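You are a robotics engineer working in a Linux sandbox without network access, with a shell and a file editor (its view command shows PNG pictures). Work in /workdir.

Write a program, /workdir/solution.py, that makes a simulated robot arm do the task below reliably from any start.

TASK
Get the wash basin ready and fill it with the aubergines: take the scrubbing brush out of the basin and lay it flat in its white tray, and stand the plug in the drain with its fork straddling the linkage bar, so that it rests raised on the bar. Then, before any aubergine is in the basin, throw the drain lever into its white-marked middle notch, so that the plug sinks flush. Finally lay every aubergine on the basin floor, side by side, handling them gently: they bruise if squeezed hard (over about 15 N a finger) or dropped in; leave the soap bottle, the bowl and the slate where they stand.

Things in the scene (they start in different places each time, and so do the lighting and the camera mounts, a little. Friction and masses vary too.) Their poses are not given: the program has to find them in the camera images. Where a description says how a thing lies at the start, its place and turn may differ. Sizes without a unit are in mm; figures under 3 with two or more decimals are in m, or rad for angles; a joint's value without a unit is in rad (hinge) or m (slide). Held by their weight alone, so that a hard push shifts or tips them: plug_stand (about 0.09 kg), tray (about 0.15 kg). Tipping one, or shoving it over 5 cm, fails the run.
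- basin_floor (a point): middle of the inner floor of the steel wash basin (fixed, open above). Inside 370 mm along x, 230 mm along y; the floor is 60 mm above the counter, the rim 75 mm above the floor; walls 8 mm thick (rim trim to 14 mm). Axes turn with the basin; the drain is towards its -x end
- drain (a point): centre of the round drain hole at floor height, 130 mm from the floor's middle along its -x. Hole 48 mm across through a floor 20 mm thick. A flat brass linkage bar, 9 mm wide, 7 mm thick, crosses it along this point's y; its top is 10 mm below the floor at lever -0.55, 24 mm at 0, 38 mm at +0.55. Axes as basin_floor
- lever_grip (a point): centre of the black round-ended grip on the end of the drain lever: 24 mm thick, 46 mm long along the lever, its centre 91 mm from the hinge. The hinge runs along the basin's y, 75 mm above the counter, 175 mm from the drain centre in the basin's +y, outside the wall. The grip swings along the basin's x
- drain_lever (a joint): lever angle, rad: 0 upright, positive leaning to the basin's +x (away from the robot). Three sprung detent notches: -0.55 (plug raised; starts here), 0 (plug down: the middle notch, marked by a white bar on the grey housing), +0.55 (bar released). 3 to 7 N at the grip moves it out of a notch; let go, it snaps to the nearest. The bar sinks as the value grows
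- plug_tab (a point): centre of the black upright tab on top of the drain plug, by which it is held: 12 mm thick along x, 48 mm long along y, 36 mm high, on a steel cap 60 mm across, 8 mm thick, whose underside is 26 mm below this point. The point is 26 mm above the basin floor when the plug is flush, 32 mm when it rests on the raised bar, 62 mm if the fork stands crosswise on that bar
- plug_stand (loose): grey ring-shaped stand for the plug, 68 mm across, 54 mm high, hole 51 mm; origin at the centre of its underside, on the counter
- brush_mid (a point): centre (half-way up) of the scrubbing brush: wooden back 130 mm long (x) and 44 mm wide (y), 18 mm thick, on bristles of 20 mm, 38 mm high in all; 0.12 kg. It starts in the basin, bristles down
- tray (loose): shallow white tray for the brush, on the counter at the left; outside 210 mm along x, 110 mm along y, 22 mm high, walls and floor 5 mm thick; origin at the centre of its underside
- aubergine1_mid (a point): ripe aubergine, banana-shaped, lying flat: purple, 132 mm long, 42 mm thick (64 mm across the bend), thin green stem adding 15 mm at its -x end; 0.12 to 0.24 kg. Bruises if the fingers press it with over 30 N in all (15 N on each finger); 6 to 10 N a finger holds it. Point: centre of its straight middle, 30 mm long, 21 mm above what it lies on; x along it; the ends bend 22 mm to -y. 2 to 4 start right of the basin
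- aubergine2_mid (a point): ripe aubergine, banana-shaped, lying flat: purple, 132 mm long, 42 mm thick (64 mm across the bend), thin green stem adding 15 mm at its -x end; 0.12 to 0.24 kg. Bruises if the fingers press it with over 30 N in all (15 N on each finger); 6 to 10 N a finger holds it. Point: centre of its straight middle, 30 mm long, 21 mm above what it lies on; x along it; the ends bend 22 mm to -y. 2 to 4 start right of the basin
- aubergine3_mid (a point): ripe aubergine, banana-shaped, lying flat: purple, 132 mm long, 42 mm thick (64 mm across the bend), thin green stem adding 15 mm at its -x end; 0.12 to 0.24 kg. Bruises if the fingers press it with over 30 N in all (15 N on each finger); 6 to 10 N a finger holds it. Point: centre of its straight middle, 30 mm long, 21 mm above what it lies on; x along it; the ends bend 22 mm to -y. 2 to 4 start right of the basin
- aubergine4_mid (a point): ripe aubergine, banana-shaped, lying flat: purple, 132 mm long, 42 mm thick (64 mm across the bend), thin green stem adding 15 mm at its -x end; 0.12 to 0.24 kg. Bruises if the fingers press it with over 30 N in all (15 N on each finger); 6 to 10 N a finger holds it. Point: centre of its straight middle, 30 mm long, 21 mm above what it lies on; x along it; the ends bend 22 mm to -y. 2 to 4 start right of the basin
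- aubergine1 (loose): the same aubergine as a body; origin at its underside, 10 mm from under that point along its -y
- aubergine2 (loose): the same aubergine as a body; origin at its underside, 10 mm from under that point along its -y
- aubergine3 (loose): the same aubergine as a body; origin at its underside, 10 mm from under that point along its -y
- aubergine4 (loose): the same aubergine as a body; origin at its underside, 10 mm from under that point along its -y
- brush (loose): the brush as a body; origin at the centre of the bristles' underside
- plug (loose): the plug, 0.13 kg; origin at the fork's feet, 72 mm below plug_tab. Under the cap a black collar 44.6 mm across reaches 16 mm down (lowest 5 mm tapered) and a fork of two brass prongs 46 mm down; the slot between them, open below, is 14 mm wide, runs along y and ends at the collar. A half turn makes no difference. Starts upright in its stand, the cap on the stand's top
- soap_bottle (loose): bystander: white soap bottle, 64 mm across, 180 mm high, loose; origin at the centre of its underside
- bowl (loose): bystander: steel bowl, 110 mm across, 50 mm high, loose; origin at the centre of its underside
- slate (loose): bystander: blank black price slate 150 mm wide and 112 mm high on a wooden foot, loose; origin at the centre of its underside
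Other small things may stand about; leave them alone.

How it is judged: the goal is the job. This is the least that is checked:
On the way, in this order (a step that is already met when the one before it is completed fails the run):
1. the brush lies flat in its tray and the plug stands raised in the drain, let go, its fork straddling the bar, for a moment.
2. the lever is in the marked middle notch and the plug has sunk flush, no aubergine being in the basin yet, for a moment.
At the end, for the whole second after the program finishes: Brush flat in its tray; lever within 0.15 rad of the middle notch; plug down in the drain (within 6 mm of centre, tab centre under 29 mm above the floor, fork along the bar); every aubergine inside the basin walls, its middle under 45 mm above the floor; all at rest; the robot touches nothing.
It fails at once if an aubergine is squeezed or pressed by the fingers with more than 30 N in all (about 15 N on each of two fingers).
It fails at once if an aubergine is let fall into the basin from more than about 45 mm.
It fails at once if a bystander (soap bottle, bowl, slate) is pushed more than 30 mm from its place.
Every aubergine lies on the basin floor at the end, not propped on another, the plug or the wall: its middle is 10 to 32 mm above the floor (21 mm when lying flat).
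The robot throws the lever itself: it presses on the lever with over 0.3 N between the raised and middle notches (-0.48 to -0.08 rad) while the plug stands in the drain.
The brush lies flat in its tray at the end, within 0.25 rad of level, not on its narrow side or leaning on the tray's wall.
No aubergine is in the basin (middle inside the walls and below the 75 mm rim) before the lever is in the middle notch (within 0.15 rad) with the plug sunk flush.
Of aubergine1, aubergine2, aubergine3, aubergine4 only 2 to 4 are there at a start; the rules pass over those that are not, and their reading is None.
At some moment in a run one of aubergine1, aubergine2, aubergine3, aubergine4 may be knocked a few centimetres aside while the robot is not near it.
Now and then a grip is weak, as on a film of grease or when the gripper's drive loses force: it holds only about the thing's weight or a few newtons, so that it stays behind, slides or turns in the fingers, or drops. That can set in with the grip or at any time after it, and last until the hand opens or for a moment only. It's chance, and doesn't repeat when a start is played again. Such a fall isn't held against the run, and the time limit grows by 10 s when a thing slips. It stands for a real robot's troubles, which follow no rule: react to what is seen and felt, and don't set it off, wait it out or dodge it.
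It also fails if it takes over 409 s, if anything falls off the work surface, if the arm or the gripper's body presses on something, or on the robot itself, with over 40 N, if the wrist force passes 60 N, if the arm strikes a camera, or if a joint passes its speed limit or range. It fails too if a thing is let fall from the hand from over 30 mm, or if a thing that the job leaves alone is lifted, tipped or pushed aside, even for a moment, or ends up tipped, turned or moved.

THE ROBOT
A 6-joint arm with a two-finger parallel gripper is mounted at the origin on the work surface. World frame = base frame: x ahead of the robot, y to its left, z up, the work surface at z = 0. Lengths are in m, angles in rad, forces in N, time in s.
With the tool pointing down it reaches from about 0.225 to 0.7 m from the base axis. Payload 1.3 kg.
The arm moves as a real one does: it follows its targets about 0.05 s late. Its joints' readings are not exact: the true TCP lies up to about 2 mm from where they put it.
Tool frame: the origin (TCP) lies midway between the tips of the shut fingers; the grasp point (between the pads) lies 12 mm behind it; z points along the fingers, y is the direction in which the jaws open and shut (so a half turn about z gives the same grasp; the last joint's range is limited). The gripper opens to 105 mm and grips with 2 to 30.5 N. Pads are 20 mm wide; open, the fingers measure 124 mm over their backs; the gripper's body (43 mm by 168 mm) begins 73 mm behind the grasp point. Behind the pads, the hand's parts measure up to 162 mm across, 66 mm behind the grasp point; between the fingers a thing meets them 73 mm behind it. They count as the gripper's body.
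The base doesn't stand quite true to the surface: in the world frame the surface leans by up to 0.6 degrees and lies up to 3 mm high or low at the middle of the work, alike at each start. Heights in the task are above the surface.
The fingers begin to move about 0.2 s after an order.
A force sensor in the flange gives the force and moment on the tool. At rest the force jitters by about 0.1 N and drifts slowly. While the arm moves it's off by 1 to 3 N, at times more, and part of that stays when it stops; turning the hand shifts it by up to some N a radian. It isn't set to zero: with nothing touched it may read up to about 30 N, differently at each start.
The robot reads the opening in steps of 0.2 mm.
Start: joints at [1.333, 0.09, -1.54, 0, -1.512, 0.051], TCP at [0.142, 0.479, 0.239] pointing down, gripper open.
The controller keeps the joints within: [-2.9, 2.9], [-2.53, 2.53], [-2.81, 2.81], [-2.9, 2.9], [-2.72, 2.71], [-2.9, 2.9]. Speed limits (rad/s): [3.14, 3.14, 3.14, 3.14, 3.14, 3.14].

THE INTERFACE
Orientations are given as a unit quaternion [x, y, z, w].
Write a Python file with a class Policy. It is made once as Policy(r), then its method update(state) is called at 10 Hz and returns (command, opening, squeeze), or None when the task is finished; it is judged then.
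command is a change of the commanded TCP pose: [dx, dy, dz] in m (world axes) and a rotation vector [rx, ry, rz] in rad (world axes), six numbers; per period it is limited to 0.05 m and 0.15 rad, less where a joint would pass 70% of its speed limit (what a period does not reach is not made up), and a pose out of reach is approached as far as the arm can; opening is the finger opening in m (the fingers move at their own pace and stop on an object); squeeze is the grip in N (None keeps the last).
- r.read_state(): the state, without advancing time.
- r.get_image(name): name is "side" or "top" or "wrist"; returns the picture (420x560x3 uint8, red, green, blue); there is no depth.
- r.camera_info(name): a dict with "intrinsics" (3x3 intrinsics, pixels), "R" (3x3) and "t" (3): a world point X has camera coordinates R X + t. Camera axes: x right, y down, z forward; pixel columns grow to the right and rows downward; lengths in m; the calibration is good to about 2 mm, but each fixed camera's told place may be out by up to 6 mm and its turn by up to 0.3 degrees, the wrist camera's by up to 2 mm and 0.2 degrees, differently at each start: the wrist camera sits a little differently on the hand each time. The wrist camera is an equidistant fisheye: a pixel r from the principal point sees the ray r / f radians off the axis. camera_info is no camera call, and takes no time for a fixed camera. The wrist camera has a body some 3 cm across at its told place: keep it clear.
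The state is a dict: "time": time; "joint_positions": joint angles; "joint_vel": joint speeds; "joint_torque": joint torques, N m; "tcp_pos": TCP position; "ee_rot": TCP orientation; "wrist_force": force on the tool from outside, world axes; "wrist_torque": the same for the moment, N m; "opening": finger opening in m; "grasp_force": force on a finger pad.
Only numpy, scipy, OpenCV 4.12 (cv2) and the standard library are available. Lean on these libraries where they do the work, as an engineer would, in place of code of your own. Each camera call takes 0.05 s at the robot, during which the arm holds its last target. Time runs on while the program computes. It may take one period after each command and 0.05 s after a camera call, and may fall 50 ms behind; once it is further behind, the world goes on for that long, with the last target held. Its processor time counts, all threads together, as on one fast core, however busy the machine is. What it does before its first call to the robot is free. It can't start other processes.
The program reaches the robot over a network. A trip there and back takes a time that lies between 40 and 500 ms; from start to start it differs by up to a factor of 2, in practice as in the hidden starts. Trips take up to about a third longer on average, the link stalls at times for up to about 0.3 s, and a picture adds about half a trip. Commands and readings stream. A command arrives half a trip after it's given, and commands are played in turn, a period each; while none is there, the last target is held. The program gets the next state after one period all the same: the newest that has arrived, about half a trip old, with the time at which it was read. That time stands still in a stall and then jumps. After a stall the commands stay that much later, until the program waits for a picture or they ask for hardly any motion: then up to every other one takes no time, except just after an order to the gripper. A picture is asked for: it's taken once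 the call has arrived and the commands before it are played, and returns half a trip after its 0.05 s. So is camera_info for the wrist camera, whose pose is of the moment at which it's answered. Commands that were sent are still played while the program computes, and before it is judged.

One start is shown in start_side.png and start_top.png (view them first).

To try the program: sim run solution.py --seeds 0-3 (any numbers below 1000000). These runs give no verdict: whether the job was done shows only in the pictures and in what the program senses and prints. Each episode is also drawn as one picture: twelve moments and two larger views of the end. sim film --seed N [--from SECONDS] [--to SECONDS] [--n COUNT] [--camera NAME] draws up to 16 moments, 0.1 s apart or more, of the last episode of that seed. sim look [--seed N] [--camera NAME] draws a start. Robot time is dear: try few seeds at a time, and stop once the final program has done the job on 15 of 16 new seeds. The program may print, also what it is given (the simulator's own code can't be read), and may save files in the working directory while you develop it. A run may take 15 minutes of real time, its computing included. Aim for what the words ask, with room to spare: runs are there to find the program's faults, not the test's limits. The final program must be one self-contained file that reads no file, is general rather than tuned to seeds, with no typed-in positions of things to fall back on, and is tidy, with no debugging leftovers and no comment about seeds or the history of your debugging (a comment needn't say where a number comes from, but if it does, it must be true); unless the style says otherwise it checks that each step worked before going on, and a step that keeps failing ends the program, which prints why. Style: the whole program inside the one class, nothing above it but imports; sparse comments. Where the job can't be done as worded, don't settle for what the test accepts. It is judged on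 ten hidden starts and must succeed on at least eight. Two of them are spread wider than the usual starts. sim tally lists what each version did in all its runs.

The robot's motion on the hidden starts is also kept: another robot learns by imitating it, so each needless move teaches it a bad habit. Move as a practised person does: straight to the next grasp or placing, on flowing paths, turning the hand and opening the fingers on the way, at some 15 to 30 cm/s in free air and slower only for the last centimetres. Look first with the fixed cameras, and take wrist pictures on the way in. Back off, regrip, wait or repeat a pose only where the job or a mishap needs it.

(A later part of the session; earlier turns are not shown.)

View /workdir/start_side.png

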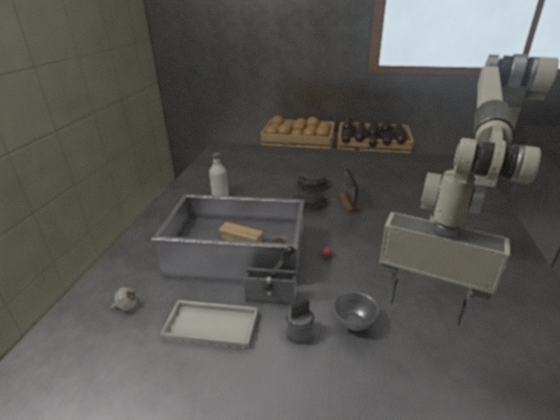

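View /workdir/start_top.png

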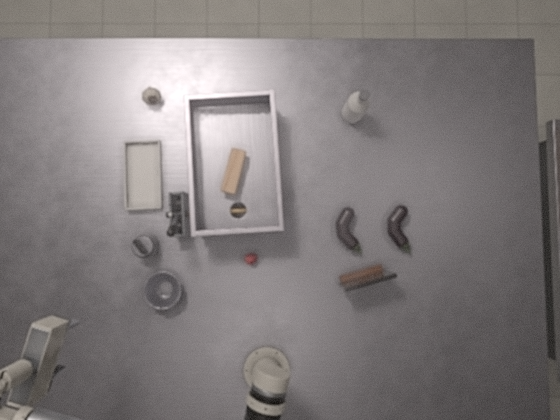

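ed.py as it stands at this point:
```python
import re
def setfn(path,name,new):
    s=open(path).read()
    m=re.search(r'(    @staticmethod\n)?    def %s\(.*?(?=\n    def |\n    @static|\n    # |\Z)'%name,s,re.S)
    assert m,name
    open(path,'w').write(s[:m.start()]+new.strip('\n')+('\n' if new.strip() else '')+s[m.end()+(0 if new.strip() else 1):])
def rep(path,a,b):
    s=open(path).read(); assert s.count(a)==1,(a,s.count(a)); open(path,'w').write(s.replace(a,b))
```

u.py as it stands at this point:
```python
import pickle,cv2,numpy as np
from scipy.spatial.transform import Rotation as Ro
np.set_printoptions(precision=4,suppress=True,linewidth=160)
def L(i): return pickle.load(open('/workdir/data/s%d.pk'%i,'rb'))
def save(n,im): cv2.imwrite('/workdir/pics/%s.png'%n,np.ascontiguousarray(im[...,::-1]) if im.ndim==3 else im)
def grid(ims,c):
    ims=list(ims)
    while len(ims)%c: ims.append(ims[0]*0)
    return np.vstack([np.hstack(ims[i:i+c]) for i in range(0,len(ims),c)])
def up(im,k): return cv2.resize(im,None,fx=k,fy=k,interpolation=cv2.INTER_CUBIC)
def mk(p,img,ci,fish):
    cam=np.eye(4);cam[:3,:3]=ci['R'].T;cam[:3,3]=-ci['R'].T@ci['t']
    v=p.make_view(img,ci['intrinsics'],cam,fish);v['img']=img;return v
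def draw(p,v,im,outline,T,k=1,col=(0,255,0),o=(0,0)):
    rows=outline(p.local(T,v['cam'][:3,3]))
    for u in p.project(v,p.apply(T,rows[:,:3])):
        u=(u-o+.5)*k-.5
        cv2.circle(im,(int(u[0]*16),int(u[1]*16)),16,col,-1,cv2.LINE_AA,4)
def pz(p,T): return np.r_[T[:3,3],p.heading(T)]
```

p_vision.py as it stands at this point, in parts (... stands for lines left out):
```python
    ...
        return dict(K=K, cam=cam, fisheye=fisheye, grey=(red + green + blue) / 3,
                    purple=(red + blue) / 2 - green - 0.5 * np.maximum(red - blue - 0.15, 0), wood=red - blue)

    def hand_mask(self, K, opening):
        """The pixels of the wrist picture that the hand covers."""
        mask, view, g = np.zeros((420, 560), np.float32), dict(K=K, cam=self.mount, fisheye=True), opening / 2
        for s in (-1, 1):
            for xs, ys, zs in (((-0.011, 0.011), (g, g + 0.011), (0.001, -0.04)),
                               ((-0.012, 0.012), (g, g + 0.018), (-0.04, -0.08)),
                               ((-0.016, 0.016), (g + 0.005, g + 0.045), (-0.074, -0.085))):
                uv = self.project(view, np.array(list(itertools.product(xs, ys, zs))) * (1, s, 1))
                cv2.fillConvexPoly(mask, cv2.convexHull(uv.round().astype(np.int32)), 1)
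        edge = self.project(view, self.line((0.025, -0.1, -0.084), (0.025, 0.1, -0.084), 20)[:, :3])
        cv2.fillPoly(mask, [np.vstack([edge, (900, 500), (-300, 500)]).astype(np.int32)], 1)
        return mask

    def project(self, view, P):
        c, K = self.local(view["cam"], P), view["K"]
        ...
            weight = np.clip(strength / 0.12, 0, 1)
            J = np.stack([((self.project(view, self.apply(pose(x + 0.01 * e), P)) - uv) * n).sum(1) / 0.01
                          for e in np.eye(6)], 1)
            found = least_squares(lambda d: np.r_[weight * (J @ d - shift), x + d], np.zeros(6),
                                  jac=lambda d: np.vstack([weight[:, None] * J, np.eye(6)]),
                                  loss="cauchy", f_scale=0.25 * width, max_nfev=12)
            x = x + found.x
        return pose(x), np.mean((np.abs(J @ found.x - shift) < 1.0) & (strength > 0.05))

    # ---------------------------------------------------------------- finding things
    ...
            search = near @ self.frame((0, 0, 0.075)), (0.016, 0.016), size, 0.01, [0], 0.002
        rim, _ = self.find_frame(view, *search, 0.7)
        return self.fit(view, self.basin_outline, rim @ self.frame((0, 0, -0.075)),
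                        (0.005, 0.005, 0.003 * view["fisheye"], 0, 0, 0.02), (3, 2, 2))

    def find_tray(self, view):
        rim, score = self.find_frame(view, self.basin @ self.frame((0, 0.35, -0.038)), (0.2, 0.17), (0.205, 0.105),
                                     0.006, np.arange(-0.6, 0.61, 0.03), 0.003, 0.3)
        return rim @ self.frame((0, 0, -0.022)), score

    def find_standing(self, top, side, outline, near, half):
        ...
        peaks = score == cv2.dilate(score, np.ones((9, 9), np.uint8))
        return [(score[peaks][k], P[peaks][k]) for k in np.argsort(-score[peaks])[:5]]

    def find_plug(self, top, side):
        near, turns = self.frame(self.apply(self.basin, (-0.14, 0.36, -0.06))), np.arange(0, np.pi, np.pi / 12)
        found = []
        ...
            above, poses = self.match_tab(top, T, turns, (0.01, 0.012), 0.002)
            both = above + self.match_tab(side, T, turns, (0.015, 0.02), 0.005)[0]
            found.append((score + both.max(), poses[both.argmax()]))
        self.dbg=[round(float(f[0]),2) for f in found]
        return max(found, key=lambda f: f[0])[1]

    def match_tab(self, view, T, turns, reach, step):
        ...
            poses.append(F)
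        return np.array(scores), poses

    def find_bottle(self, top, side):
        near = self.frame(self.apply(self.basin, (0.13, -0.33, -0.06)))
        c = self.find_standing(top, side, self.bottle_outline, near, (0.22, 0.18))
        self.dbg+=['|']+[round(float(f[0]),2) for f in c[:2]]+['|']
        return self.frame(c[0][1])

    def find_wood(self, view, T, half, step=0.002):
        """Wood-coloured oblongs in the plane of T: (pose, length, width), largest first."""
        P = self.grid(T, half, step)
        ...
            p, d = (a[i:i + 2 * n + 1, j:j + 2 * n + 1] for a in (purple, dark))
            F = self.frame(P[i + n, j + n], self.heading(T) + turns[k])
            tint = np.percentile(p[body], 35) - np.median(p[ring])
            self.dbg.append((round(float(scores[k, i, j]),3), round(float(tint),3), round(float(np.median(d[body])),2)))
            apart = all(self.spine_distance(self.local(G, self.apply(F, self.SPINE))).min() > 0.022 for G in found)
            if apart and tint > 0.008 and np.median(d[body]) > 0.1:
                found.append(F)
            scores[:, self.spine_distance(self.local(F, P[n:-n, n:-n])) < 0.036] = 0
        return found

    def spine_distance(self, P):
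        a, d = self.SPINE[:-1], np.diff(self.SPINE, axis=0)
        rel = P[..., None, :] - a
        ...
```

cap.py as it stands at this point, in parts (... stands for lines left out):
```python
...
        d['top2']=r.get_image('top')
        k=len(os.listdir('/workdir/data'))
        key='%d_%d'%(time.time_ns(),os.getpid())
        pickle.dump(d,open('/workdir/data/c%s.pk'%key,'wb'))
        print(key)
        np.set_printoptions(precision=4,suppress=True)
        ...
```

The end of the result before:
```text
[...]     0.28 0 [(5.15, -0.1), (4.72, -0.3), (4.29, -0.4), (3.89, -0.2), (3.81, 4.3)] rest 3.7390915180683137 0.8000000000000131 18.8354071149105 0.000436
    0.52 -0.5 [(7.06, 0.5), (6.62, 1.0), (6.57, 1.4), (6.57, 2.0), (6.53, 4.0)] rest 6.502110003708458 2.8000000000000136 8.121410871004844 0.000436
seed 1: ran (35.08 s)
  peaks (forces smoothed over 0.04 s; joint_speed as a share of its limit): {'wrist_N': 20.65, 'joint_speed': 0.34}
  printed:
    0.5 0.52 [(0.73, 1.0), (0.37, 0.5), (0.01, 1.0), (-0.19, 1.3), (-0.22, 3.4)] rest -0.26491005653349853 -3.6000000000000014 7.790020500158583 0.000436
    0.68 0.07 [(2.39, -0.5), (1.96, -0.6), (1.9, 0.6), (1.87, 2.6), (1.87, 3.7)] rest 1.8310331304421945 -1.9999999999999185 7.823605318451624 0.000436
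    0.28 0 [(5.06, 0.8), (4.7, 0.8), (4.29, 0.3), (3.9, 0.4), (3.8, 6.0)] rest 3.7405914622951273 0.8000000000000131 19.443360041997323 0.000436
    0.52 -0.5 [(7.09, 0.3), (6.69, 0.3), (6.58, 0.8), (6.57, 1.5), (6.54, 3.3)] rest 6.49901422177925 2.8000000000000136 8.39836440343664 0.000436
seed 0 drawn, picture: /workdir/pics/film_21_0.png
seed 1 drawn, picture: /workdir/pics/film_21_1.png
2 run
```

```bash
cd /workdir; cat > p_head.py <<'E'
import itertools

import cv2
import numpy as np
from scipy.spatial.transform import Rotation


class Policy:
    """Brush to its tray, plug into the drain, lever to the middle notch, aubergines into the basin.

    Poses are 4x4 matrices in the counter's frame. The hand's frame is the tool's turned z up.
    The job is a generator that yields one command per period.
    """

    class Mishap(Exception):
        """A step went wrong and may be tried again."""

    class Failure(Exception):
        """The job can't go on."""

    BASE_LEAN = (0.005, 0.0037, -0.0066)  # counter's height, pitch and roll at the base, measured by touch
    UPPER_ARM, FOREARM, SHOULDER, WRIST = 0.3287, 0.4705, 0.219, 0.2848
    STRETCH = 0.788
    SPEED, ACCEL, PERIOD = 0.28, 0.7, 0.1
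    TRIES = 5
    SPINE = np.array([[-0.045, -0.022, 0], [-0.015, 0, 0], [0.015, 0, 0], [0.045, -0.022, 0]])
    TRIM = (0.0, 0.014)
    HOLE, CAP = 0.024, 0.030
    RAISED = -0.55

    def __init__(self, r):
        cv2.setNumThreads(1)
        self.r = r
        self.counter = self.frame((0, 0, self.BASE_LEAN[0]), 0, *self.BASE_LEAN[1:])
        self.opening, self.squeeze = 0.105, 10.0
        self.load, self.width = None, None
        self.forces = []
        self.lever, self.plugged = self.RAISED, False
        self.steps = self.job()

    def update(self, state):
        self.sense(state)
        self.forces = self.forces[-14:] + [state["wrist_force"][2]]
        try:
            return next(self.steps), self.opening, self.squeeze
        except StopIteration:
            print("Done.")
        except self.Failure as why:
            print(f"Stopped: {why}.")
        return None

E
cat > p_task.py <<'E'
    # ---------------------------------------------------------------- the job

    def job(self):
        self.survey()
        view = yield from self.persist("putting the brush in its tray", self.shelve_brush)
        self.plug_view = view
        view = yield from self.persist("standing the plug in the drain", self.fit_plug)
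        self.plug_view = view
        yield from self.persist("throwing the lever", self.throw_lever)
        while True:
            if (yield from self.persist("laying an aubergine in the basin", self.lay_aubergine)):
                return

    def persist(self, what, step):
        for _ in range(self.TRIES):
            try:
                return (yield from step())
            except self.Mishap as why:
                print(f"{self.state['time']:.1f} s, {what}: {why}.")
        raise self.Failure(f"{what} failed {self.TRIES} times")

    def survey(self):
        self.pose = self.hand
        self.fixed = {name: self.read_camera(name) for name in ("top", "side")}
        self.lens, cam = self.read_camera("wrist")
        self.mount = np.linalg.inv(self.hand) @ cam
        top, side = self.look_from("top"), self.look_from("side")
        self.basin, quality = self.find_basin(top)
        if quality < 0.25:
            raise self.Failure("the basin is not to be seen")
        self.aligned = False
        self.tray = self.find_tray(top)
        self.fruit = self.find_all_aubergines(top)
        self.count = len(self.fruit)
        self.brush = self.find_brush(top, self.basin, (0.185, 0.115))
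        if self.brush is None or not self.fruit:
            raise self.Failure("the brush or the aubergines are not to be seen")
        self.plug, *self.other_plugs = self.find_plugs(top, side)
        self.stand = self.plug @ self.frame((0, 0, -0.08))
        self.bottle = self.find_bottle(top, side)
        self.slates = [f[0] for f in self.find_wood(top, self.frame((0.42, self.basin[1, 3] - 0.42, 0.02)), (0.33, 0.26))]

    def align(self, view):
        """Measure the basin from the wrist, and take the top camera's error out of all it found."""
        basin, quality = self.find_basin(view, self.basin)
        if quality < 0.3:
            raise self.Mishap("the basin's rim does not show in the wrist picture")
        drain, quality = self.fit(view, self.drain_outline, basin @ self.frame((-0.13, 0, 0)), (0.003, 0.003, 0, 0, 0, 0))
        if quality > 0.6:
            basin = drain @ self.frame((0.13, 0, 0))
        shift = basin[:3, 3] - self.basin[:3, 3]
        for T in [self.fixed["top"][1], self.tray, self.plug, self.stand, self.bottle,
                  *self.other_plugs, *self.slates, *self.fruit]:
            T[:3, 3] += shift
        self.basin, self.aligned = basin, True

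    def shelve_brush(self):
        hover = self.above(self.turned(self.brush, 0), 0.19, 0.03)
        view = yield from self.look(hover, 0.075)
        if not self.aligned:
            self.align(view)
        brush = self.find_brush(view, self.brush, (0.2, 0.2))
        if brush is None:
            brush = self.find_brush((yield from self.overview()), self.basin @ self.frame((-0.05, 0.2, 0)), (0.3, 0.35))
            if brush is None:
                raise self.Failure("the brush is lost")
            self.brush = brush
            raise self.Mishap("the brush is not where it was expected")
        self.brush = brush = self.turned(brush, 0)
        grips = [self.frame((0, 0, 0.031), 0, p, r) @ self.frame((0, 0, -0.012)) for p, r in self.tilts(0.25, 0.1)]
        grip, opening = self.choose_grip(brush, grips, (0.075, 0.058), self.scene())
        spots = [self.turned(self.tray, 0) @ self.frame((x, y, 0.007 + 0.022 * abs(roll)), 0, 0, roll)
                 for roll in (0, -0.1, -0.2) for y in (0, 0.007, 0.014) for x in (0, 0.015)]
        gaps = self.clearance([s @ grip for s in spots], 0.056, self.scene(), None)
        spot = spots[np.argmax(np.minimum(gaps, 0.012) - 1e-4 * np.arange(len(spots)))]
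        yield from self.pick(brush @ grip, opening, self.scene(), 20, (0.034, 0.05))
        self.load = self.balls(grip, self.brush_balls())
        try:
            yield from self.travel(spot @ grip, self.scene(), lift=0.03, drop=0.03, creep=0.05, touch=True)
        except self.Mishap:
            self.brush = self.on_ground(self.lost_at @ np.linalg.inv(grip), 0)
            yield from self.let_go(0.075)
            raise
        yield from self.let_go(0.056)
        self.brush = self.on_ground(spot, 0)
        view = yield from self.look(self.plug_hover(), 0.05, lift=0.04)
        brush = self.find_brush(view, self.tray, (0.13, 0.08))
        if brush is None or not self.in_tray(brush):
            brush = self.find_brush(self.look_from("top"), self.tray, (0.2, 0.15))
            if brush is None or not self.in_tray(brush):
                raise self.Mishap("the brush does not lie in the tray")
        return view

    def in_tray(self, brush):
        corners = self.local(self.tray, self.apply(brush, self.rectangle(0.065, 0.022, 0, 2)[:, :3]))
        return (np.abs(corners[:, :2]) < (0.104, 0.054)).all()

    def plug_hover(self):
        return self.above(self.turned(self.plug @ self.frame(yaw=np.pi / 2), -0.35), self.plug[2, 3] + 0.07, 0.015)

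    def drain(self):
        return self.basin @ self.frame((-0.13, 0, 0))

    def over_drain(self, x, y, z):
        return self.drain() @ self.frame((x, y, z), -np.pi / 2)

    def fit_plug(self):
        view, self.plug_view = self.plug_view, None
        if view is None:
            view = yield from self.look(self.plug_hover(), 0.05)
        plug = self.sight_plug(view)
        if plug is None:
            if not self.other_plugs:
                raise self.Failure("the plug does not stand anywhere it could be taken from")
            self.plug = self.other_plugs.pop(0)
            self.stand = self.plug @ self.frame((0, 0, -0.08))
            raise self.Mishap("the plug is not where it was expected")
        if self.other_plugs:
            self.stand, self.other_plugs = plug @ self.frame((0, 0, -0.08)), []
        self.plug = plug = self.turned(plug, np.pi / 2 - 0.35)
        grips = [self.frame((0, 0, 0.006), -np.pi / 2, p) @ self.frame((0, 0, -0.012)) for p in (0, 0.15, -0.15, 0.3, -0.3, 0.45, -0.45)]
        grip, opening = self.choose_grip(plug, grips, (0.04,), self.scene(plug=False))
        yield from self.pick(plug @ grip, opening, self.scene(plug=False), 15, (0.008, 0.016))
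        self.load = self.balls(grip, self.plug_balls())
        try:
            scene = self.scene(plug=False)
            yield from self.travel(self.drain() @ self.frame((0, 0.04, 0.105), np.pi) @ self.frame(yaw=np.pi) @ grip, scene, lift=0.055)
            view = yield from self.snap()
            self.check_hold()
            grip = self.measure_grip(view, grip)
            drain, quality = self.fit(view, self.drain_outline, self.drain(), (0.003, 0.003, 0, 0, 0, 0), (7, 3, 2))
            self.note("drain", self.local(self.drain(), drain[:3, 3]), quality)
            if quality > 0.5:
                self.basin = drain @ self.frame((0.13, 0, 0))
            yield from self.insert(grip)
        except self.Mishap:
            self.plug = self.lost_at @ np.linalg.inv(grip)
            yield from self.let_go(0.04)
            raise
        yield from self.let_go(0.04)
        self.plug = self.drain() @ self.frame((0, 0, 0.032))
        view = yield from self.look(self.over_drain(-0.035, 0.125, 0.145), 0.058, lift=0.03)
        if self.plug_height(view) is None:
            raise self.Mishap("the plug does not stand in the drain")
        self.plugged = True
        return view

    def sight_plug(self, view):
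        scores, poses = self.match_tab(view, self.plug, np.arange(0, np.pi, np.pi / 20), (0.024, 0.024), 0.002)
        plug, quality = self.fit(view, self.plug_outline, poses[scores.argmax()], (0.003, 0.003, 0, 0, 0, 0.08), (3, 2, 2))
        self.note("plug", scores.max(), quality, plug[:3, 3] - self.plug[:3, 3])
        return plug if scores.max() > 0.6 and quality > 0.45 else None

    def measure_grip(self, view, grip):
        """The hand's pose on the plug it holds, as the wrist picture shows it."""
        expected = self.hand @ np.linalg.inv(grip)
        plug, quality = self.fit(view, self.plug_outline, expected, (0.002, 0.003, 0.002, 0.02, 0, 0), (6, 3, 2))
        self.note("held", self.local(expected, plug[:3, 3]), Rotation.from_matrix(expected[:3, :3].T @ plug[:3, :3]).as_rotvec(), quality)
        return np.linalg.inv(plug) @ self.hand if quality > 0.4 else grip

    def insert(self, grip):
        for dx, dy in ((0, 0), (0, 0.003), (0, -0.003), (0.002, 0), (-0.002, 0)):
            seat = self.drain() @ self.frame((dx, dy, 0.033)) @ grip
            entry = self.raised(seat, 0.052)
            yield from self.follow(self.path([self.pose, entry, seat], [0, 0.01, 0]), creep=0.04, creep_over=0.045, touch=True)
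            self.note("insert", self.hand[:3, 3] - seat[:3, 3], self.touched)
            if not self.touched or self.pose[2, 3] < seat[2, 3] + 0.003:
                return
            yield from self.follow(self.path([self.pose, entry], [0, 0]))
        raise self.Failure("the plug will not go into the drain")

    def plug_height(self, view):
        """Height of the tab above the floor, or None if the plug isn't seated along the bar."""
        guess = self.drain() @ self.frame((0, 0, 0.029))
        scores, poses = self.match_tab(view, guess, (-0.2, -0.1, 0, 0.1, 0.2), (0.004, 0.004), 0.001)
        plug, quality = self.fit(view, self.plug_outline, poses[scores.argmax()], (0.002, 0.002, 0.005, 0, 0, 0.08), (3, 2, 2))
        place = self.local(self.drain(), plug[:3, 3])
        self.note("seated", scores.max(), quality, place, self.heading(plug) - self.heading(guess))
        if scores.max() > 0.5 and quality > 0.4 and np.hypot(*place[:2]) < 0.006 and place[2] < 0.04:
            return place[2]
        return None

    def lever_frame(self, angle):
        return self.drain() @ self.frame((0, 0.175, 0.015), 0, angle) @ self.frame((0, 0, 0.091))

    def throw_lever(self):
        def straddle(angle, lead):
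            x, _, z = self.local(self.drain(), self.apply(self.lever_frame(angle), (0, 0, 0.011)))
            return self.over_drain(x + lead, 0.175, z - 0.01)

        if self.lever:
            side = -np.sign(self.lever)
            start = straddle(self.lever, 0.006 * side)
            yield from self.travel(start, self.scene(lever=False), drop=0.03, creep=0.1, opening=0.058)
            swing = [straddle(a, 0.0165 * side) for a in np.linspace(self.lever * 0.8, -0.03 * side, 4)]
            yield from self.follow(self.path([self.pose] + swing, [0, 0.01, 0.01, 0.01, 0]), speed=0.09)
            self.lever = 0.0
            view = yield from self.look(self.over_drain(0, 0.125, 0.155), 0.07, lift=0.025, lever=False)
        else:
            view = yield from self.look(self.over_drain(0, 0.125, 0.155), 0.07)
        self.lever = self.find_lever(view)
        if self.lever:
            raise self.Mishap("the lever is not in the middle notch")
        height = self.plug_height(view)
        if height is None:
            raise self.Mishap("the plug has not sunk flush")

    def find_lever(self, view):
        notches = (self.RAISED, 0.0, -self.RAISED)
        fits = [self.fit(view, self.lever_outline, self.lever_frame(a), (0.003, 0.003, 0.002, 0, 0, 0), sign=1)
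                for a in notches]
        dark = [self.sample(view["grey"], self.project(view, self.apply(T, self.arc(0.007, 0.011, 12)[:, :3]))).mean()
                for T, _ in fits]
        self.note("lever", [f[1] for f in fits], dark)
        return notches[int(np.argmax([f[1] - 0.5 * d for f, d in zip(fits, dark)]))]

    def in_basin(self, T):
        return (np.abs(self.local(self.basin, T[:3, 3])[:2]) < (0.185, 0.115)).all()

    def on_ground(self, T, height):
        """T laid level, `height` above whatever surface is under it."""
        in_tray = (np.abs(self.local(self.tray, T[:3, 3])[:2]) < (0.1, 0.05)).all()
        ground = 0.06 if self.in_basin(T) else 0.005 * in_tray
        return self.frame((T[0, 3], T[1, 3], ground + height), np.arctan2(T[1, 0], T[0, 0]))

    def is_laid(self, T):
        """Whether an aubergine lies on the basin's floor, resting on nothing else."""
        if not self.in_basin(T):
            return False
        spine = self.apply(T, self.aubergine_balls()[:7, :3])
        inside = self.local(self.basin, spine)
        return ((np.abs(inside[:, :2]) < (0.169, 0.099)).all()
                and np.hypot(inside[:, 0] + 0.13, inside[:, 1]).min() > 0.04
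                and all(self.spine_distance(self.local(G, spine)).min() > 0.034 for G in self.fruit if G is not T))

    def refresh_fruit(self, found):
        """New sightings, the better ones first, replace the aubergines remembered nearest to them."""
        fresh = []
        for T in found:
            if all(self.apart(T, G) for G in fresh):
                fresh.append(T)
        self.count = max(self.count, len(fresh))
        old = sorted((T for T in self.fruit if all(self.apart(T, G) for G in fresh)),
                     key=lambda T: -min([np.linalg.norm(T[:3, 3] - G[:3, 3]) for G in fresh], default=0))
        self.fruit = (fresh + old)[:self.count]

    def next_fruit(self, near):
        waiting = [T for T in self.fruit if not self.is_laid(T)]
        return min(waiting, key=lambda T: np.linalg.norm(T[:2, 3] - near[:2, 3]) - self.in_basin(T), default=None)

    def lay_aubergine(self):
        """Lay one aubergine; True once all are seen to lie in the basin."""
        target = self.next_fruit(self.pose)
        if target is None:
            middle = np.mean([self.local(self.basin, T[:3, 3])[0] for T in self.fruit])
            view = yield from self.look(self.basin @ self.frame((middle, 0.05, 0.13), -np.pi / 2), 0.08, lift=0.04)
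            self.fruit = self.find_all_aubergines(view)
            if len(self.fruit) < self.count:
                self.refresh_fruit(self.fruit + self.find_all_aubergines((yield from self.overview())))
            if len(self.fruit) < self.count:
                raise self.Mishap("an aubergine is missing")
            return self.next_fruit(self.pose) is None
        height = 0.17 if self.in_basin(target) else 0.11
        view = yield from self.look(self.above(self.turned(target, -0.4), height, 0.01), 0.07, lift=0.04)
        seen = self.find_all_aubergines(view, target)
        self.refresh_fruit(seen + self.find_all_aubergines(self.look_from("top")))
        fruit = self.next_fruit(target)
        if fruit is None:
            return False
        if not any(fruit is T for T in seen):
            if fruit is target:
                self.fruit = self.find_all_aubergines((yield from self.overview()))
            raise self.Mishap("the aubergine is not where it was expected")
        others = [T for T in self.fruit if T is not fruit]
        scene = self.scene(fruit=others)
        flip = self.heading(self.turned(fruit, -0.4)) - self.heading(fruit)
        grips = [self.frame((0, 0, 0.001 + 0.015 * abs(r)), flip, p, r) @ self.frame((0, 0, -0.012)) for p, r in self.tilts(0.3, 0.24)]
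        grip, opening = self.choose_grip(fruit, grips, (0.07, 0.056), scene)
        load = self.balls(grip, self.aubergine_balls())
        slot = self.find_slot(grip, load, scene)
        yield from self.pick(fruit @ grip, opening, scene, 9, (0.036, 0.056))
        self.load = load
        try:
            yield from self.travel(slot @ grip, scene, lift=0.025, drop=0.04, creep=0.05, touch=True)
        except self.Mishap:
            self.fruit = others + [self.on_ground(self.lost_at @ np.linalg.inv(grip), 0.021)]
            yield from self.let_go(0.056)
            raise
        self.note("laid", self.hand[:3, 3] - (slot @ grip)[:3, 3], self.touched, self.local(self.basin, slot[:3, 3]))
        yield from self.let_go(0.054)
        self.fruit = others + [self.on_ground(slot, 0.021)]
        return False

    def find_slot(self, grip, load, scene):
        """The free place nearest the plug: in the row across the basin if there is one, else any."""
        wanted = 0.005 if self.count > 3 else 0.009
        row = [(x, 0, -np.pi / 2) for x in np.arange(-0.068, 0.155, 0.003)]
        anywhere = itertools.product(np.arange(-0.11, 0.151, 0.02), np.arange(-0.075, 0.076, 0.025),
                                     (-np.pi / 2, 0, np.pi / 2, -np.pi / 4, np.pi / 4))
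        for places in (row, anywhere):
            slots = [self.basin @ self.frame((x, y, 0.0225), yaw) for x, y, yaw in places]
            gaps = self.clearance([s @ grip for s in slots], 0.054, scene, load)
            if gaps.max() > 0.002:
                return slots[np.minimum(gaps, wanted).argmax()]
        raise self.Failure("there is no room for another aubergine")

    # ---------------------------------------------------------------- handling

    @staticmethod
    def tilts(pitch, roll):
        k = (0, 0.5, -0.5, 1, -1)
        return sorted(((pitch * a, roll * b) for a in k for b in k), key=lambda t: abs(t[0]) + 1.5 * abs(t[1]))

    def choose_grip(self, thing, grips, openings, scene):
        """The earliest of the grips and openings that leaves the hand enough room."""
        poses = [thing @ g for g in grips]
        gaps = np.array([self.clearance(poses, o, scene, None) for o in openings])
        merit = np.minimum(gaps, 0.01) - 1.5e-4 * np.arange(len(grips)) - 0.002 * np.arange(len(openings))[:, None]
        o, g = np.unravel_index(merit.argmax(), merit.shape)
        self.note("grip", g, o, gaps[o, g], gaps[0, 0])
        if gaps[o, g] < -0.004:
            raise self.Mishap("there is no room for the hand")
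        return grips[g], openings[o]

    def pick(self, pose, opening, scene, squeeze, widths):
        self.squeeze = squeeze
        yield from self.travel(pose, scene, drop=0.04, creep=0.09, opening=opening, touch=True, wait=False)
        if self.touched:
            raise self.Mishap("the fingers met something on the way in")
        self.opening, before = 0.0, 1.0
        for _ in range(30):
            yield np.zeros(6)
            width, force = self.state["opening"], self.state["grasp_force"]
            if width < widths[0] or (force > 1 and abs(width - before) < 0.0007 and width < opening - 0.002):
                break
            before = width
        self.note("picked", width, force, self.hand[:3, 3] - pose[:3, 3])
        if not widths[0] <= width <= widths[1]:
            yield from self.let_go(opening)
            raise self.Mishap(f"the fingers closed to {width * 1000:.0f} mm")
        self.width = width

    def check_hold(self):
        if self.width is not None and self.state["opening"] < min(0.75 * self.width, self.width - 0.004):
            self.lost_at, self.width = self.hand, None
            raise self.Mishap("it slipped from the fingers")

    def let_go(self, opening):
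        self.opening, self.load, self.width = opening, None, None
        yield from self.hold(4)

    def above(self, T, z, short):
        """A level hand pose at height z, a little short of T as the hand comes."""
        back = self.pose[:2, 3] - T[:2, 3]
        xy = T[:2, 3] + self.unit(back) * min(short, np.linalg.norm(back))
        return self.frame((*xy, z), self.heading(T))

    def raised(self, T, height):
        return self.frame((0, 0, height)) @ T

    # ---------------------------------------------------------------- sensing

    def sense(self, state):
        T = np.eye(4)
        T[:3, :3] = Rotation.from_quat(state["ee_rot"]).as_matrix() * (1, -1, -1)
        T[:3, 3] = state["tcp_pos"]
        self.state, self.hand = state, np.linalg.inv(self.counter) @ T

    def read_camera(self, name):
        info, T = self.r.camera_info(name), np.eye(4)
        T[:3, :3], T[:3, 3] = info["R"], info["t"]
        return np.array(info["intrinsics"]), np.linalg.inv(T @ self.counter)

    def look_from(self, name):
        return self.make_view(self.r.get_image(name), *self.fixed[name], False)

    def snap(self):
        yield from self.hold(1)
        image = self.r.get_image("wrist")
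        self.sense(self.r.read_state())
        if np.abs(self.state["joint_vel"]).max() > 0.04:
            self.hand = self.read_camera("wrist")[1] @ np.linalg.inv(self.mount)
        self.pose = self.hand
        view = self.make_view(image, self.lens, self.hand @ self.mount, True)
        view["hand"] = self.hand_mask(self.lens, self.state["opening"])
        return view

    def look(self, pose, opening, lift=0.0, **omit):
        yield from self.travel(pose, self.scene(**omit), lift=lift, opening=opening)
        return (yield from self.snap())

    def overview(self):
        """Draw the arm in, out of the top camera's way."""
        bearing = np.arctan2(self.pose[1, 3], self.pose[0, 3])
        yield from self.travel(self.frame((0.27 * np.cos(bearing), 0.27 * np.sin(bearing), 0.26), bearing), self.scene(), lift=0.03)
        return self.look_from("top")

    def note(self, *a):
        pass

    # ---------------------------------------------------------------- room to move

    def scene(self, plug=True, lever=True, fruit=None):
        """What stands about, as rounded boxes: (frames, half sizes, radii)."""
        f, boxes = self.frame, []
        for s in (-1, 1):
            boxes.append((self.basin @ f((s * 0.192, 0, 0.0075)), (0.007, 0.129, 0.0675), 0))
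            boxes.append((self.basin @ f((0, s * 0.122, 0.0075)), (0.199, 0.007, 0.0675), 0))
        boxes.append((self.drain() @ f((0, 0.178, -0.012)), (0.065, 0.036, 0.048), 0))
        if lever:
            boxes.append((self.lever_frame(self.lever) @ f((0, 0, -0.03)), (0, 0, 0.041), 0.012))
        boxes.append((self.bottle @ f((0, 0, 0.055)), (0, 0, 0.055), 0.036))
        boxes.append((self.bottle @ f((0, 0, 0.09)), (0, 0, 0.084), 0.019))
        boxes += [(T @ f((0, 0, 0.045)), (0.078, 0.022, 0.065), 0) for T in self.slates]
        if plug:
            boxes.append((self.plug, (0.006, 0.024, 0.018), 0))
            boxes.append((self.plug @ f((0, 0, -0.039)), (0.01, 0.01, 0), 0.02))
        for T in self.fruit if fruit is None else fruit:
            for x, y, yaw, half in ((0, 0, 0, 0.015), (0.034, -0.014, -0.633, 0.023), (-0.034, -0.014, 0.633, 0.023)):
                boxes.append((T @ f((x, y, 0), yaw), (half, 0, 0), 0.021))
        return tuple(np.array(column) for column in zip(*boxes))

    def balls(self, grip, balls):
        """A thing's balls (x, y, z, radius) in the frame of the hand that holds it."""
        return np.c_[self.local(grip, balls[:, :3]), balls[:, 3]]

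    def brush_balls(self):
        return np.array([(x, y, z, 0.006) for x in np.linspace(-0.06, 0.06, 7) for y in (-0.017, 0.017) for z in (0.005,)])

    def plug_balls(self):
        return np.array([(0, 0, -0.058, 0.02), (0, 0, -0.03, 0.032)])

    def aubergine_balls(self):
        spine = np.vstack([self.SPINE, (self.SPINE[1:] + self.SPINE[:-1]) / 2])
        return np.vstack([np.c_[spine, np.full(7, 0.021)], [(s * 0.074, -0.042, 0, 0.005) for s in (-1, 1)]])

    def clearance(self, poses, opening, scene, load):
        """The least gap between the hand, with its load, and the scene, for each pose."""
        fingers = [(x, s * (opening / 2 + r), z, r) for s in (-1, 1) for x in (-0.005, 0.005)
                   for z, r in ((0.005, 0.005), (0.014, 0.005), (0.025, 0.005), (0.04, 0.006), (0.06, 0.008))]
        body = [(x, y, z, 0.004) for y in np.linspace(-0.08, 0.08, 11) for x, z in ((-0.018, 0.085), (0, 0.082), (0.018, 0.085))]
        body += [(x, y, z, 0.004) for x in (-0.018, 0.018) for y in (-0.08, -0.04, 0, 0.04, 0.08) for z in (0.12, 0.155)]
        balls = np.array(fingers + body + [(*self.mount[:3, 3], 0.02)])
        if load is not None:
            balls = np.vstack([balls, load])
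        poses = np.array(poses)
        P = (balls[:, :3] @ poses[:, :3, :3].transpose(0, 2, 1) + poses[:, None, :3, 3]).astype(np.float32)
        gaps = np.full(P.shape[:2], 1.0)
        for T, half, radius in zip(*scene):
            q = np.abs(self.local(T, P)) - half
            outside = np.maximum(q, 0)
            deepest = np.maximum(np.maximum(q[..., 0], q[..., 1]), q[..., 2])
            gaps = np.minimum(gaps, np.sqrt(np.einsum("ijk,ijk->ij", outside, outside)) + np.minimum(deepest, 0) - radius)
        return (gaps - balls[:, 3]).min(1)

    # ---------------------------------------------------------------- motion

    def path(self, poses, blends):
        """Dense rows (x, y, z, roll, pitch, yaw) through the poses, corners rounded by `blends`."""
        rows, cuts = [], []
        for T, blend in zip(poses, blends):
            row = np.r_[T[:3, 3], Rotation.from_matrix(T[:3, :3]).as_euler("xyz")]
            bearing = np.arctan2(row[1], row[0])
            row[5] = bearing + self.wrap(row[5] - bearing)
            if not rows or self.length(row - rows[-1]) > 1e-4:
                rows.append(row)
                cuts.append(blend * np.ones(2))
        u, points = np.linspace(0, 1, 12)[:, None], [rows[0]]
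        for i in range(1, len(rows) - 1):
            a, b = (rows[i] + (rows[j] - rows[i]) * min(cut / self.length(rows[j] - rows[i]), 0.5 if 0 < j < len(rows) - 1 else 1)
                    for j, cut in zip((i - 1, i + 1), cuts[i]))
            points.extend((1 - u) ** 2 * a + 2 * u * (1 - u) * rows[i] + u ** 2 * b)
        points = np.array(points + [rows[-1]])
        s = np.r_[0, np.cumsum(self.length(np.diff(points, axis=0)) + 1e-9)]
        even = np.linspace(0, s[-1], max(5, int(s[-1] / 0.002)))
        return np.stack([np.interp(even, s, column) for column in points.T], 1)

    @staticmethod
    def length(step):
        return np.linalg.norm(step * (1, 1, 1, 0.25, 0.25, 0.22), axis=-1)

    def poses(self, rows):
        """Path rows as matrices; the hand leans outwards where the arm would overstretch."""
        R = Rotation.from_euler("xyz", rows[:, 3:])
        excess = np.maximum(self.stretch(rows[:, :3], R) - self.STRETCH, 0)
        axis = self.unit(np.c_[rows[:, 1], -rows[:, 0], 0 * excess])
        R = Rotation.from_rotvec(axis * excess[:, None] / (0.95 * self.WRIST)) * R
        T = np.tile(np.eye(4), (len(rows), 1, 1))
        T[:, :3, :3], T[:, :3, 3] = R.as_matrix(), rows[:, :3]
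        return T

    def stretch(self, position, R):
        return np.linalg.norm(position + R.apply((0, 0, self.WRIST)) - (0, 0, self.SHOULDER), axis=1)

    def travel(self, goal, scene, lift=0.0, drop=0.0, opening=None, **pace):
        """Move to the goal over the lowest arch that clears the scene, rising `lift` and ending `drop` straight."""
        start, best = self.pose, (-np.inf, None)
        z0, z1 = start[2, 3], goal[2, 3]
        span = np.linalg.norm(goal[:2, 3] - start[:2, 3])
        wide = self.opening if opening is None or lift else opening
        ends = self.clearance([start, goal], wide, scene, self.load)
        low = np.array([z0 + lift + 0.03 * (lift > 0), z1 + drop + min(0.03, span) * (drop > 0)])
        if not lift and span < 0.1:
            low[1] = min(low[1], max(z0, z1 + drop))
        for level, blend in itertools.product(np.arange(low.min(), max(0.31, low.max() + 0.01), 0.015), (0.09, 0.04)):
            h0, h1 = np.maximum(low, level)
            rows = self.path([start, self.raised(start, h0 - z0), self.raised(goal, h1 - z1), goal],
                             [0, (h0 - z0 - lift, blend), (blend, h1 - z1 - drop), 0])
            some = rows[::6]
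            needed = np.minimum(0.015, np.min([gap - 0.002 + 0.15 * np.linalg.norm(some[:, :2] - T[:2, 3], axis=1)
                                               for gap, T in zip(ends, (start, goal))], 0))
            margin = (self.clearance(self.poses(some), wide, scene, self.load) - needed).min()
            if margin > best[0] + 0.001 or margin > 0:
                best = (margin, rows)
            if margin > 0:
                break
        self.note("travel", best[0], best[1][:, 2].max(), ends)
        yield from self.follow(best[1], opening=opening, open_above=z0 + lift if lift else -1, **pace)

    def timing(self, rows, speed, creep, creep_over):
        """The path sampled once a period, within limits of speed, acceleration and elbow rate."""
        s = np.r_[0, np.cumsum(self.length(np.diff(rows, axis=0)) + 1e-9)]
        bend = np.linalg.norm(np.gradient(np.gradient(rows[:, :3], s, axis=0), s, axis=0), axis=1)
        reach = np.minimum(self.stretch(rows[:, :3], Rotation.from_euler("xyz", rows[:, 3:])), self.STRETCH)
        elbow = np.arccos((reach ** 2 - self.UPPER_ARM ** 2 - self.FOREARM ** 2) / (2 * self.UPPER_ARM * self.FOREARM))
        v = np.minimum(np.sqrt(1.5 * self.ACCEL / (bend + 1e-6)), 1.6 / (np.abs(np.gradient(elbow, s)) + 1e-6))
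        v = np.minimum(v, np.where(s > s[-1] - creep_over, creep or speed, speed))
        v[[0, -1]] = 0
        v = np.sqrt((v ** 2 + 2 * self.ACCEL * np.abs(s[:, None] - s)).min(1))
        t = np.r_[0, np.cumsum(2 * np.diff(s) / (v[1:] + v[:-1]))]
        ticks = np.linspace(0, t[-1], int(np.ceil(t[-1] / self.PERIOD)) + 1)[1:]
        return np.stack([np.interp(ticks, t, column) for column in rows.T], 1)

    def follow(self, rows, speed=SPEED, creep=None, creep_over=0.015, opening=None, open_above=-1, touch=False, wait=True):
        """Play a path. With `touch`, stop where the hand meets something near the end."""
        poses = self.poses(self.timing(rows, speed, creep, creep_over))
        self.touched = False
        for i, T in enumerate(poses):
            if opening is not None and T[2, 3] > open_above:
                self.opening = opening
            yield self.step_to(T)
            try:
                self.check_hold()
            except self.Mishap:
                for ahead in poses[i + 1:i + 2]:
                    yield self.step_to(ahead, 0.5)
                raise
            if touch and self.pressed(poses[-1]):
                break
        for _ in range(20 * (touch and wait)):
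            if self.touched or self.pressed(poses[-1]) or self.arrived():
                break
            yield np.zeros(6)
            self.check_hold()
        if self.touched:
            yield self.step_to(self.raised(self.hand, 0.0005))

    def pressed(self, goal):
        near = np.linalg.norm(self.hand[:3, 3] - goal[:3, 3]) < 0.06
        self.touched = near and self.forces[-1] - np.median(self.forces) > 6
        return self.touched

    def arrived(self):
        return np.linalg.norm(self.hand[:3, 3] - self.pose[:3, 3]) < 0.003 and np.abs(self.state["joint_vel"]).max() < 0.05

    def step_to(self, T, share=1.0):
        shift = share * (T[:3, 3] - self.pose[:3, 3])
        turn = share * Rotation.from_matrix(T[:3, :3] @ self.pose[:3, :3].T).as_rotvec()
        pose = np.eye(4)
        pose[:3, :3], pose[:3, 3] = Rotation.from_rotvec(turn).as_matrix() @ self.pose[:3, :3], self.pose[:3, 3] + shift
        self.pose = pose
        return np.r_[self.counter[:3, :3] @ shift, self.counter[:3, :3] @ turn]

    def hold(self, periods):
        for _ in range(periods):
            yield np.zeros(6)

E
python3 - <<'E'
from ed import *
f='p_vision.py'
rep(f,'''            found = least_squares(lambda d: np.r_[weight * (J @ d - shift), x + d], np.zeros(6),
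                                  jac=lambda d: np.vstack([weight[:, None] * J, np.eye(6)]),
                                  loss="cauchy", f_scale=0.25 * width, max_nfev=12)
            x = x + found.x
        return pose(x), np.mean((np.abs(J @ found.x - shift) < 1.0) & (strength > 0.05))''','''            step = np.zeros(6)
            for scale in (1, 0.6, 0.4, 0.3, 0.3):
                w = 0.5 * weight / (1 + ((J @ step - shift) / (scale * width)) ** 2)
                step = np.linalg.solve(J.T @ (w[:, None] * J) + np.eye(6), J.T @ (w * shift) - x)
            x = x + step
        return pose(x), np.mean((np.abs(J @ step - shift) < 1.2) & (strength > 0.05))''')
setfn(f,'hand_mask','''
    def hand_mask(self, K, opening):
        """The pixels of the wrist picture that the hand covers."""
        mask, view, g = np.zeros((420, 560), np.float32), dict(K=K, cam=self.mount, fisheye=True), opening / 2
        for s in (-1, 1):
            for xs, ys, zs in (((-0.011, 0.011), (g - 0.001, g + 0.012), (-0.001, 0.08)),
                               ((-0.014, 0.014), (g + 0.005, g + 0.04), (0.076, 0.085))):
                uv = self.project(view, np.array(list(itertools.product(xs, ys, zs))) * (1, s, 1))
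                cv2.fillConvexPoly(mask, cv2.convexHull(uv.round().astype(np.int32)), 1)
        edge = self.project(view, self.line((0.017, 0.1, 0.084), (0.017, -0.1, 0.084), 20)[:, :3])
        cv2.fillPoly(mask, [np.vstack([edge, (900, 500), (-300, 500)]).astype(np.int32)], 1)
        return mask
''')
rep(f,'(0.005, 0.005, 0.003 * view["fisheye"], 0, 0, 0.02)','(0.005, 0.005, 0, 0, 0, 0.02)')
rep(f,'''        rim, score = self.find_frame(view, self.basin @ self.frame((0, 0.35, -0.038)), (0.2, 0.17), (0.205, 0.105),
                                     0.006''','''        rim, _ = self.find_frame(view, self.basin @ self.frame((0, 0.35, -0.038)), (0.2, 0.17), (0.205, 0.105),
                                 0.006''')
rep(f,'return rim @ self.frame((0, 0, -0.022)), score','return rim @ self.frame((0, 0, -0.022))')
rep(f,'def find_plug(','def find_plugs(')
rep(f,'''        self.dbg=[round(float(f[0]),2) for f in found]
        return max(found, key=lambda f: f[0])[1]''','''        return [f[1] for f in sorted(found, key=lambda f: -f[0])[:3]]''')
setfn(f,'find_bottle','''
    def find_bottle(self, top, side):
        near = self.frame(self.apply(self.basin, (0.13, -0.33, -0.06)))
        places = [p for _, p in self.find_standing(top, side, self.bottle_outline, near, (0.22, 0.18))]
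        free = [p for p in places if all(self.spine_distance(self.local(T, p)) > 0.045 for T in self.fruit)]
        return self.frame((free or places)[0])
''')
rep(f,'''            self.dbg.append((round(float(scores[k, i, j]),3), round(float(tint),3), round(float(np.median(d[body])),2)))
            apart = all(self.spine_distance(self.local(G, self.apply(F, self.SPINE))).min() > 0.022 for G in found)
            if apart and tint > 0.008 and np.median(d[body]) > 0.1:
''','''            if all(self.apart(F, G) for G in found) and tint > 0.01 and np.median(d[body]) > 0.1:
                self.note("cand", scores[k, i, j], tint, np.median(d[body]), F[:3, 3])
''')
rep(f,'''    def spine_distance(''','''    def find_all_aubergines(self, view, near=None):
        """Aubergines in the basin and on the counter to its right, or all about `near`."""
        areas = [(self.basin @ self.frame((0, 0, 0.021)), (0.17, 0.1))]
        if not view["fisheye"]:
            areas.append((self.frame((0.5, self.basin[1, 3] - 0.4, 0.021)), (0.3, 0.29)))
        elif near is not None:
            areas = areas * self.in_basin(near) + [(self.frame((*near[:2, 3], 0.021)), (0.12, 0.14))]
        found = []
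        for area in areas:
            for T in self.find_aubergines(view, *area):
                if self.in_basin(T) != (T[2, 3] > 0.06):
                    continue
                if view["fisheye"]:
                    T, quality = self.fit(view, self.aubergine_outline, T, (0.005, 0.005, 0, 0, 0, 0.2), (8, 4, 2),
                                          (("purple", 3), ("grey", -0.3)), -1)
                    self.note("aub", T[:3, 3], self.heading(T), quality)
                    if quality < 0.35:
                        continue
                found.append(T)
        return found

    def find_brush(self, view, near, half):
        for z in (0.06, 0.0):
            for T, length, width in self.find_wood(view, self.frame((*near[:2, 3], z + 0.037), self.heading(near)), half):
                if self.in_basin(T) == (z > 0) and 0.11 < length < 0.18 and width > 0.015:
                    T = self.on_ground(T, 0)
                    if view["fisheye"]:
                        T, quality = self.fit(view, self.brush_outline, T, (0.005, 0.005, 0, 0, 0, 0.05), mix=(("wood", 1),))
                        self.note("brush", T[:3, 3], length, width, quality)
                    return T
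        return None

    def apart(self, F, G):
        """Whether two sightings are of different aubergines."""
        points = self.local(G, self.apply(F, self.aubergine_balls()[:7, :3])) * (1, 1, 0)
        return np.median(self.spine_distance(points)) > 0.024

    def spine_distance(''')
rep('p_task.py','self.drain() @ self.frame((0, 0.04, 0.105), np.pi) @ self.frame(yaw=np.pi) @ grip','self.drain() @ self.frame((0, 0.04, 0.105)) @ grip')
rep('p_task.py','areas','areas') if 0 else None
rep(f,'areas * self.in_basin(near)','areas * int(self.in_basin(near))')
E
cat > dev_tail.py <<'E'

import pickle as _pk, time as _tm, os as _os, traceback as _tb
_Base = Policy
class Policy(_Base):
    def __init__(s, r):
        s.L=[]; s.V=[]; s.N=[]; s.F=[]
        super().__init__(r)
    def note(s,*a):
        np.set_printoptions(precision=4,suppress=True,linewidth=200)
        s.N.append('%.1f '%s.state['time']+' '.join(x if isinstance(x,str) else str(np.round(np.array(x,float),4)) for x in a))
    def make_view(s,image,K,cam,fisheye):
        v=super().make_view(image,K,cam,fisheye); v['id']=len(s.V); s.V.append(dict(img=image,K=K,cam=cam.copy(),fisheye=fisheye,t=s.state['time'],hand=s.hand,opening=s.state['opening'])); return v
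    def fit(s,view,outline,T,*a,**k):
        R,q=super().fit(view,outline,T,*a,**k)
        s.F.append((view['id'],outline.__name__,T,R,q)); return R,q
    def update(s,st):
        t=_tm.process_time()
        try: c=super().update(st)
        except Exception: print(_tb.format_exc()); c=None
        s.L.append((st,getattr(s,'pose',None),s.opening,_tm.process_time()-t))
        if c is None:
            key='%d_%d'%(_tm.time_ns(),_os.getpid())
            _pk.dump(dict(L=s.L,V=s.V,N=s.N,F=s.F,mount=s.mount,basin=s.basin,tray=s.tray,bottle=s.bottle,fruit=s.fruit),open('/workdir/data/c%s.pk'%key,'wb')); print('KEY',key)
        return c
E
cat > run.sh <<'E'
#!/bin/bash
cd /workdir; cat p_head.py p_task.py p_vision.py > vis.py; cat vis.py dev_tail.py > dev.py
[ -z "$1" ] && exit
sim run dev.py --seeds $1 > run.log; grep -v -e KEY -e printed: -e drawn run.log | sed 's/peaks (.*limit)://'
python3 - <<'P'
import re,os
for l in open('run.log'):
    m=re.match(r'seed (\d+):',l)
    if m: s=m.group(1)
    m=re.search(r'KEY (\S+)',l)
    if m: os.rename('data/c%s.pk'%m.group(1),'data/r%s.pk'%s)
P
E
cat > show.py <<'E'
from u import *
import sys,vis
s=sys.argv[1];d=pickle.load(open('data/r%s.pk'%s,'rb'));p=vis.Policy(None)
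if len(sys.argv)<3 or sys.argv[2]!='q': print('\n'.join(d['N']))
print('cpu',[(round(l[0]['time'],1),round(l[3],2)) for l in d['L'] if l[3]>.12])
out=[]
for i,v in enumerate(d['V']):
    if not v['fisheye'] and len(sys.argv)<4: continue
    im=v['img'].copy()
    for k,n,T,R,q in d['F']:
        if k==i: draw(p,v,im,lambda e:getattr(p,n)(e)[::2],R)
    cv2.putText(im,'%d t=%.1f'%(i,v['t']),(5,410),0,.6,(255,255,0));out.append(im)
save('z',grid(out,3 if len(out)<10 else 4))
E
chmod +x run.sh; ./run.sh 0; python3 show.py 0
```

```text
seed 0: ran (56.54 s, 1.31 s of it while the program computed)
   {'wrist_N': 20.08, 'joint_speed': 0.43}
    Done.
1 run
0.0 cand 0.0744 0.0406 0.7 [ 0.542  -0.3798  0.021 ]
0.0 cand 0.0735 0.0401 0.7 [ 0.629  -0.2538  0.021 ]
0.0 cand 0.0724 0.0409 0.7 [ 0.425  -0.2988  0.021 ]
0.0 travel 0.0178 0.2359 [0.253  0.0623]
4.2 brush [0.5784 0.0727 0.06  ] 0.1287 0.0432 0.9167
4.2 grip 0.0 0.0 0.0264 0.0264
4.2 travel 0.0189 0.1916 [0.0644 0.0264]
5.8 picked 0.0438 19.9966 [ 0.0007  0.0001 -0.0003]
5.8 travel 0.0023 0.176 [0.0264 0.0833]
9.3 travel 0.03 0.15 [0.0833 0.0554]
11.2 plug 0.8831 0.7667 [-0.0056  0.0018 -0.    ]
11.2 grip 0.0 0.0 0.0708 0.0708
11.2 travel 0.0578 0.1509 [0.1066 0.0708]
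13.0 picked 0.012 14.9813 [-0.0005 -0.0002 -0.001 ]
13.0 travel 0.008 0.264 [0.0708 0.023 ]
17.0 held [-0.0005  0.0009 -0.0025] [-0.0002  0.      0.    ] 0.76
17.0 drain [0.0016 0.0003 0.    ] 0.8375
18.9 insert [ 0.0001 -0.0001 -0.    ] 0.0
19.3 travel 0.002 0.205 [0.0135 0.0492]
20.9 seated 0.8823 0.8264 [-0.0013 -0.003   0.0233] 0.0783
20.9 travel 0.0286 0.2038 [0.0687 0.0415]
22.7 travel 0.0352 0.2163 [0.0502 0.08  ]
24.1 lever [0.  0.5 0. ] [4.7387 3.956  4.1475]
24.1 seated 1.2228 0.6475 [-0.0018 -0.004   0.0205] -0.0164
24.1 travel 0.0084 0.272 [0.057  0.0616]
27.5 cand 0.0909 0.0594 0.7 [ 0.6278 -0.2517  0.021 ]
27.5 cand 0.0661 0.0563 0.4878 [ 0.5408 -0.3807  0.021 ]
27.5 aub [ 0.6235 -0.2525  0.021 ] 0.1307 0.5
27.5 aub [ 0.5374 -0.3736  0.021 ] -0.1886 0.6471
27.5 cand 0.0746 0.0424 0.7 [ 0.419  -0.2965  0.021 ]
27.5 cand 0.074 0.038 0.7 [ 0.536  -0.3775  0.021 ]
27.5 grip 0.0 0.0 0.0174 0.0174
27.5 travel 0.0037 0.1104 [0.0626 0.0174]
29.9 picked 0.0419 9.3885 [-0.0001 -0.0008 -0.0013]
29.9 travel 0.002 0.17 [0.0105 0.0172]
33.8 laid [-0.0002 -0.0008 -0.001 ] 0.0 [-0.062  -0.      0.0225]
34.2 travel 0.002 0.155 [0.006  0.0705]
37.5 cand 0.0989 0.0624 0.695 [ 0.422  -0.2995  0.021 ]
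37.5 cand 0.0923 0.0697 0.5766 [ 0.536  -0.3805  0.021 ]
37.5 cand 0.0389 0.0158 0.5705 [ 0.497  -0.3445  0.021 ]
37.5 aub [ 0.4236 -0.3003  0.021 ] 0.2345 0.5833
37.5 aub [ 0.534  -0.3798  0.021 ] -0.1505 0.5139
37.5 aub [ 0.4978 -0.3404  0.021 ] -1.2278 0.2222
37.5 cand 0.0744 0.0443 0.7 [0.4896 0.0508 0.081 ]
37.5 cand 0.0724 0.0374 0.7 [ 0.539  -0.3775  0.021 ]
37.5 grip 0.0 0.0 0.0472 0.0472
37.5 travel 0.0322 0.1098 [0.1009 0.0472]
39.6 picked 0.044 7.9972 [-0.0009 -0.0004 -0.0013]
39.6 travel 0.002 0.17 [0.0293 0.0105]
43.4 laid [-0.0005 -0.0005  0.    ] 0.0 [ 0.004  -0.      0.0225]
43.8 travel 0.002 0.155 [0.006  0.0706]
47.1 cand 0.092 0.0609 0.7 [ 0.537  -0.3768  0.021 ]
47.1 aub [ 0.5355 -0.3773  0.021 ] -0.164 0.4444
47.1 cand 0.0718 0.0464 0.5712 [0.4896 0.0508 0.081 ]
47.1 cand 0.0675 0.0421 0.5619 [0.5525 0.0466 0.081 ]
47.1 grip 0.0 0.0 0.1295 0.1295
47.1 travel 0.115 0.1107 [0.1541 0.1295]
49.2 picked 0.0445 7.8958 [-0.0012 -0.0004 -0.0021]
49.2 travel 0.0025 0.17 [0.1295 0.0105]
53.1 laid [-0.001  -0.0006 -0.0014] 0.0 [ 0.067  -0.      0.0225]
53.5 travel 0.002 0.19 [0.006  0.0799]
55.1 cand 0.095 0.0635 0.7 [0.4898 0.0538 0.081 ]
55.1 cand 0.0944 0.0681 0.7 [0.5554 0.0463 0.081 ]
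55.1 cand 0.0897 0.0664 0.6677 [0.6183 0.0421 0.081 ]
55.1 aub [0.4902 0.0548 0.081 ] -1.6348 0.4722
55.1 aub [0.5548 0.0482 0.081 ] -1.6405 0.4306
55.1 aub [0.6172 0.0436 0.081 ] -1.6123 0.5
cpu [(0.0, 0.62), (26.9, 0.33), (37.1, 0.32), (46.7, 0.27)]
```

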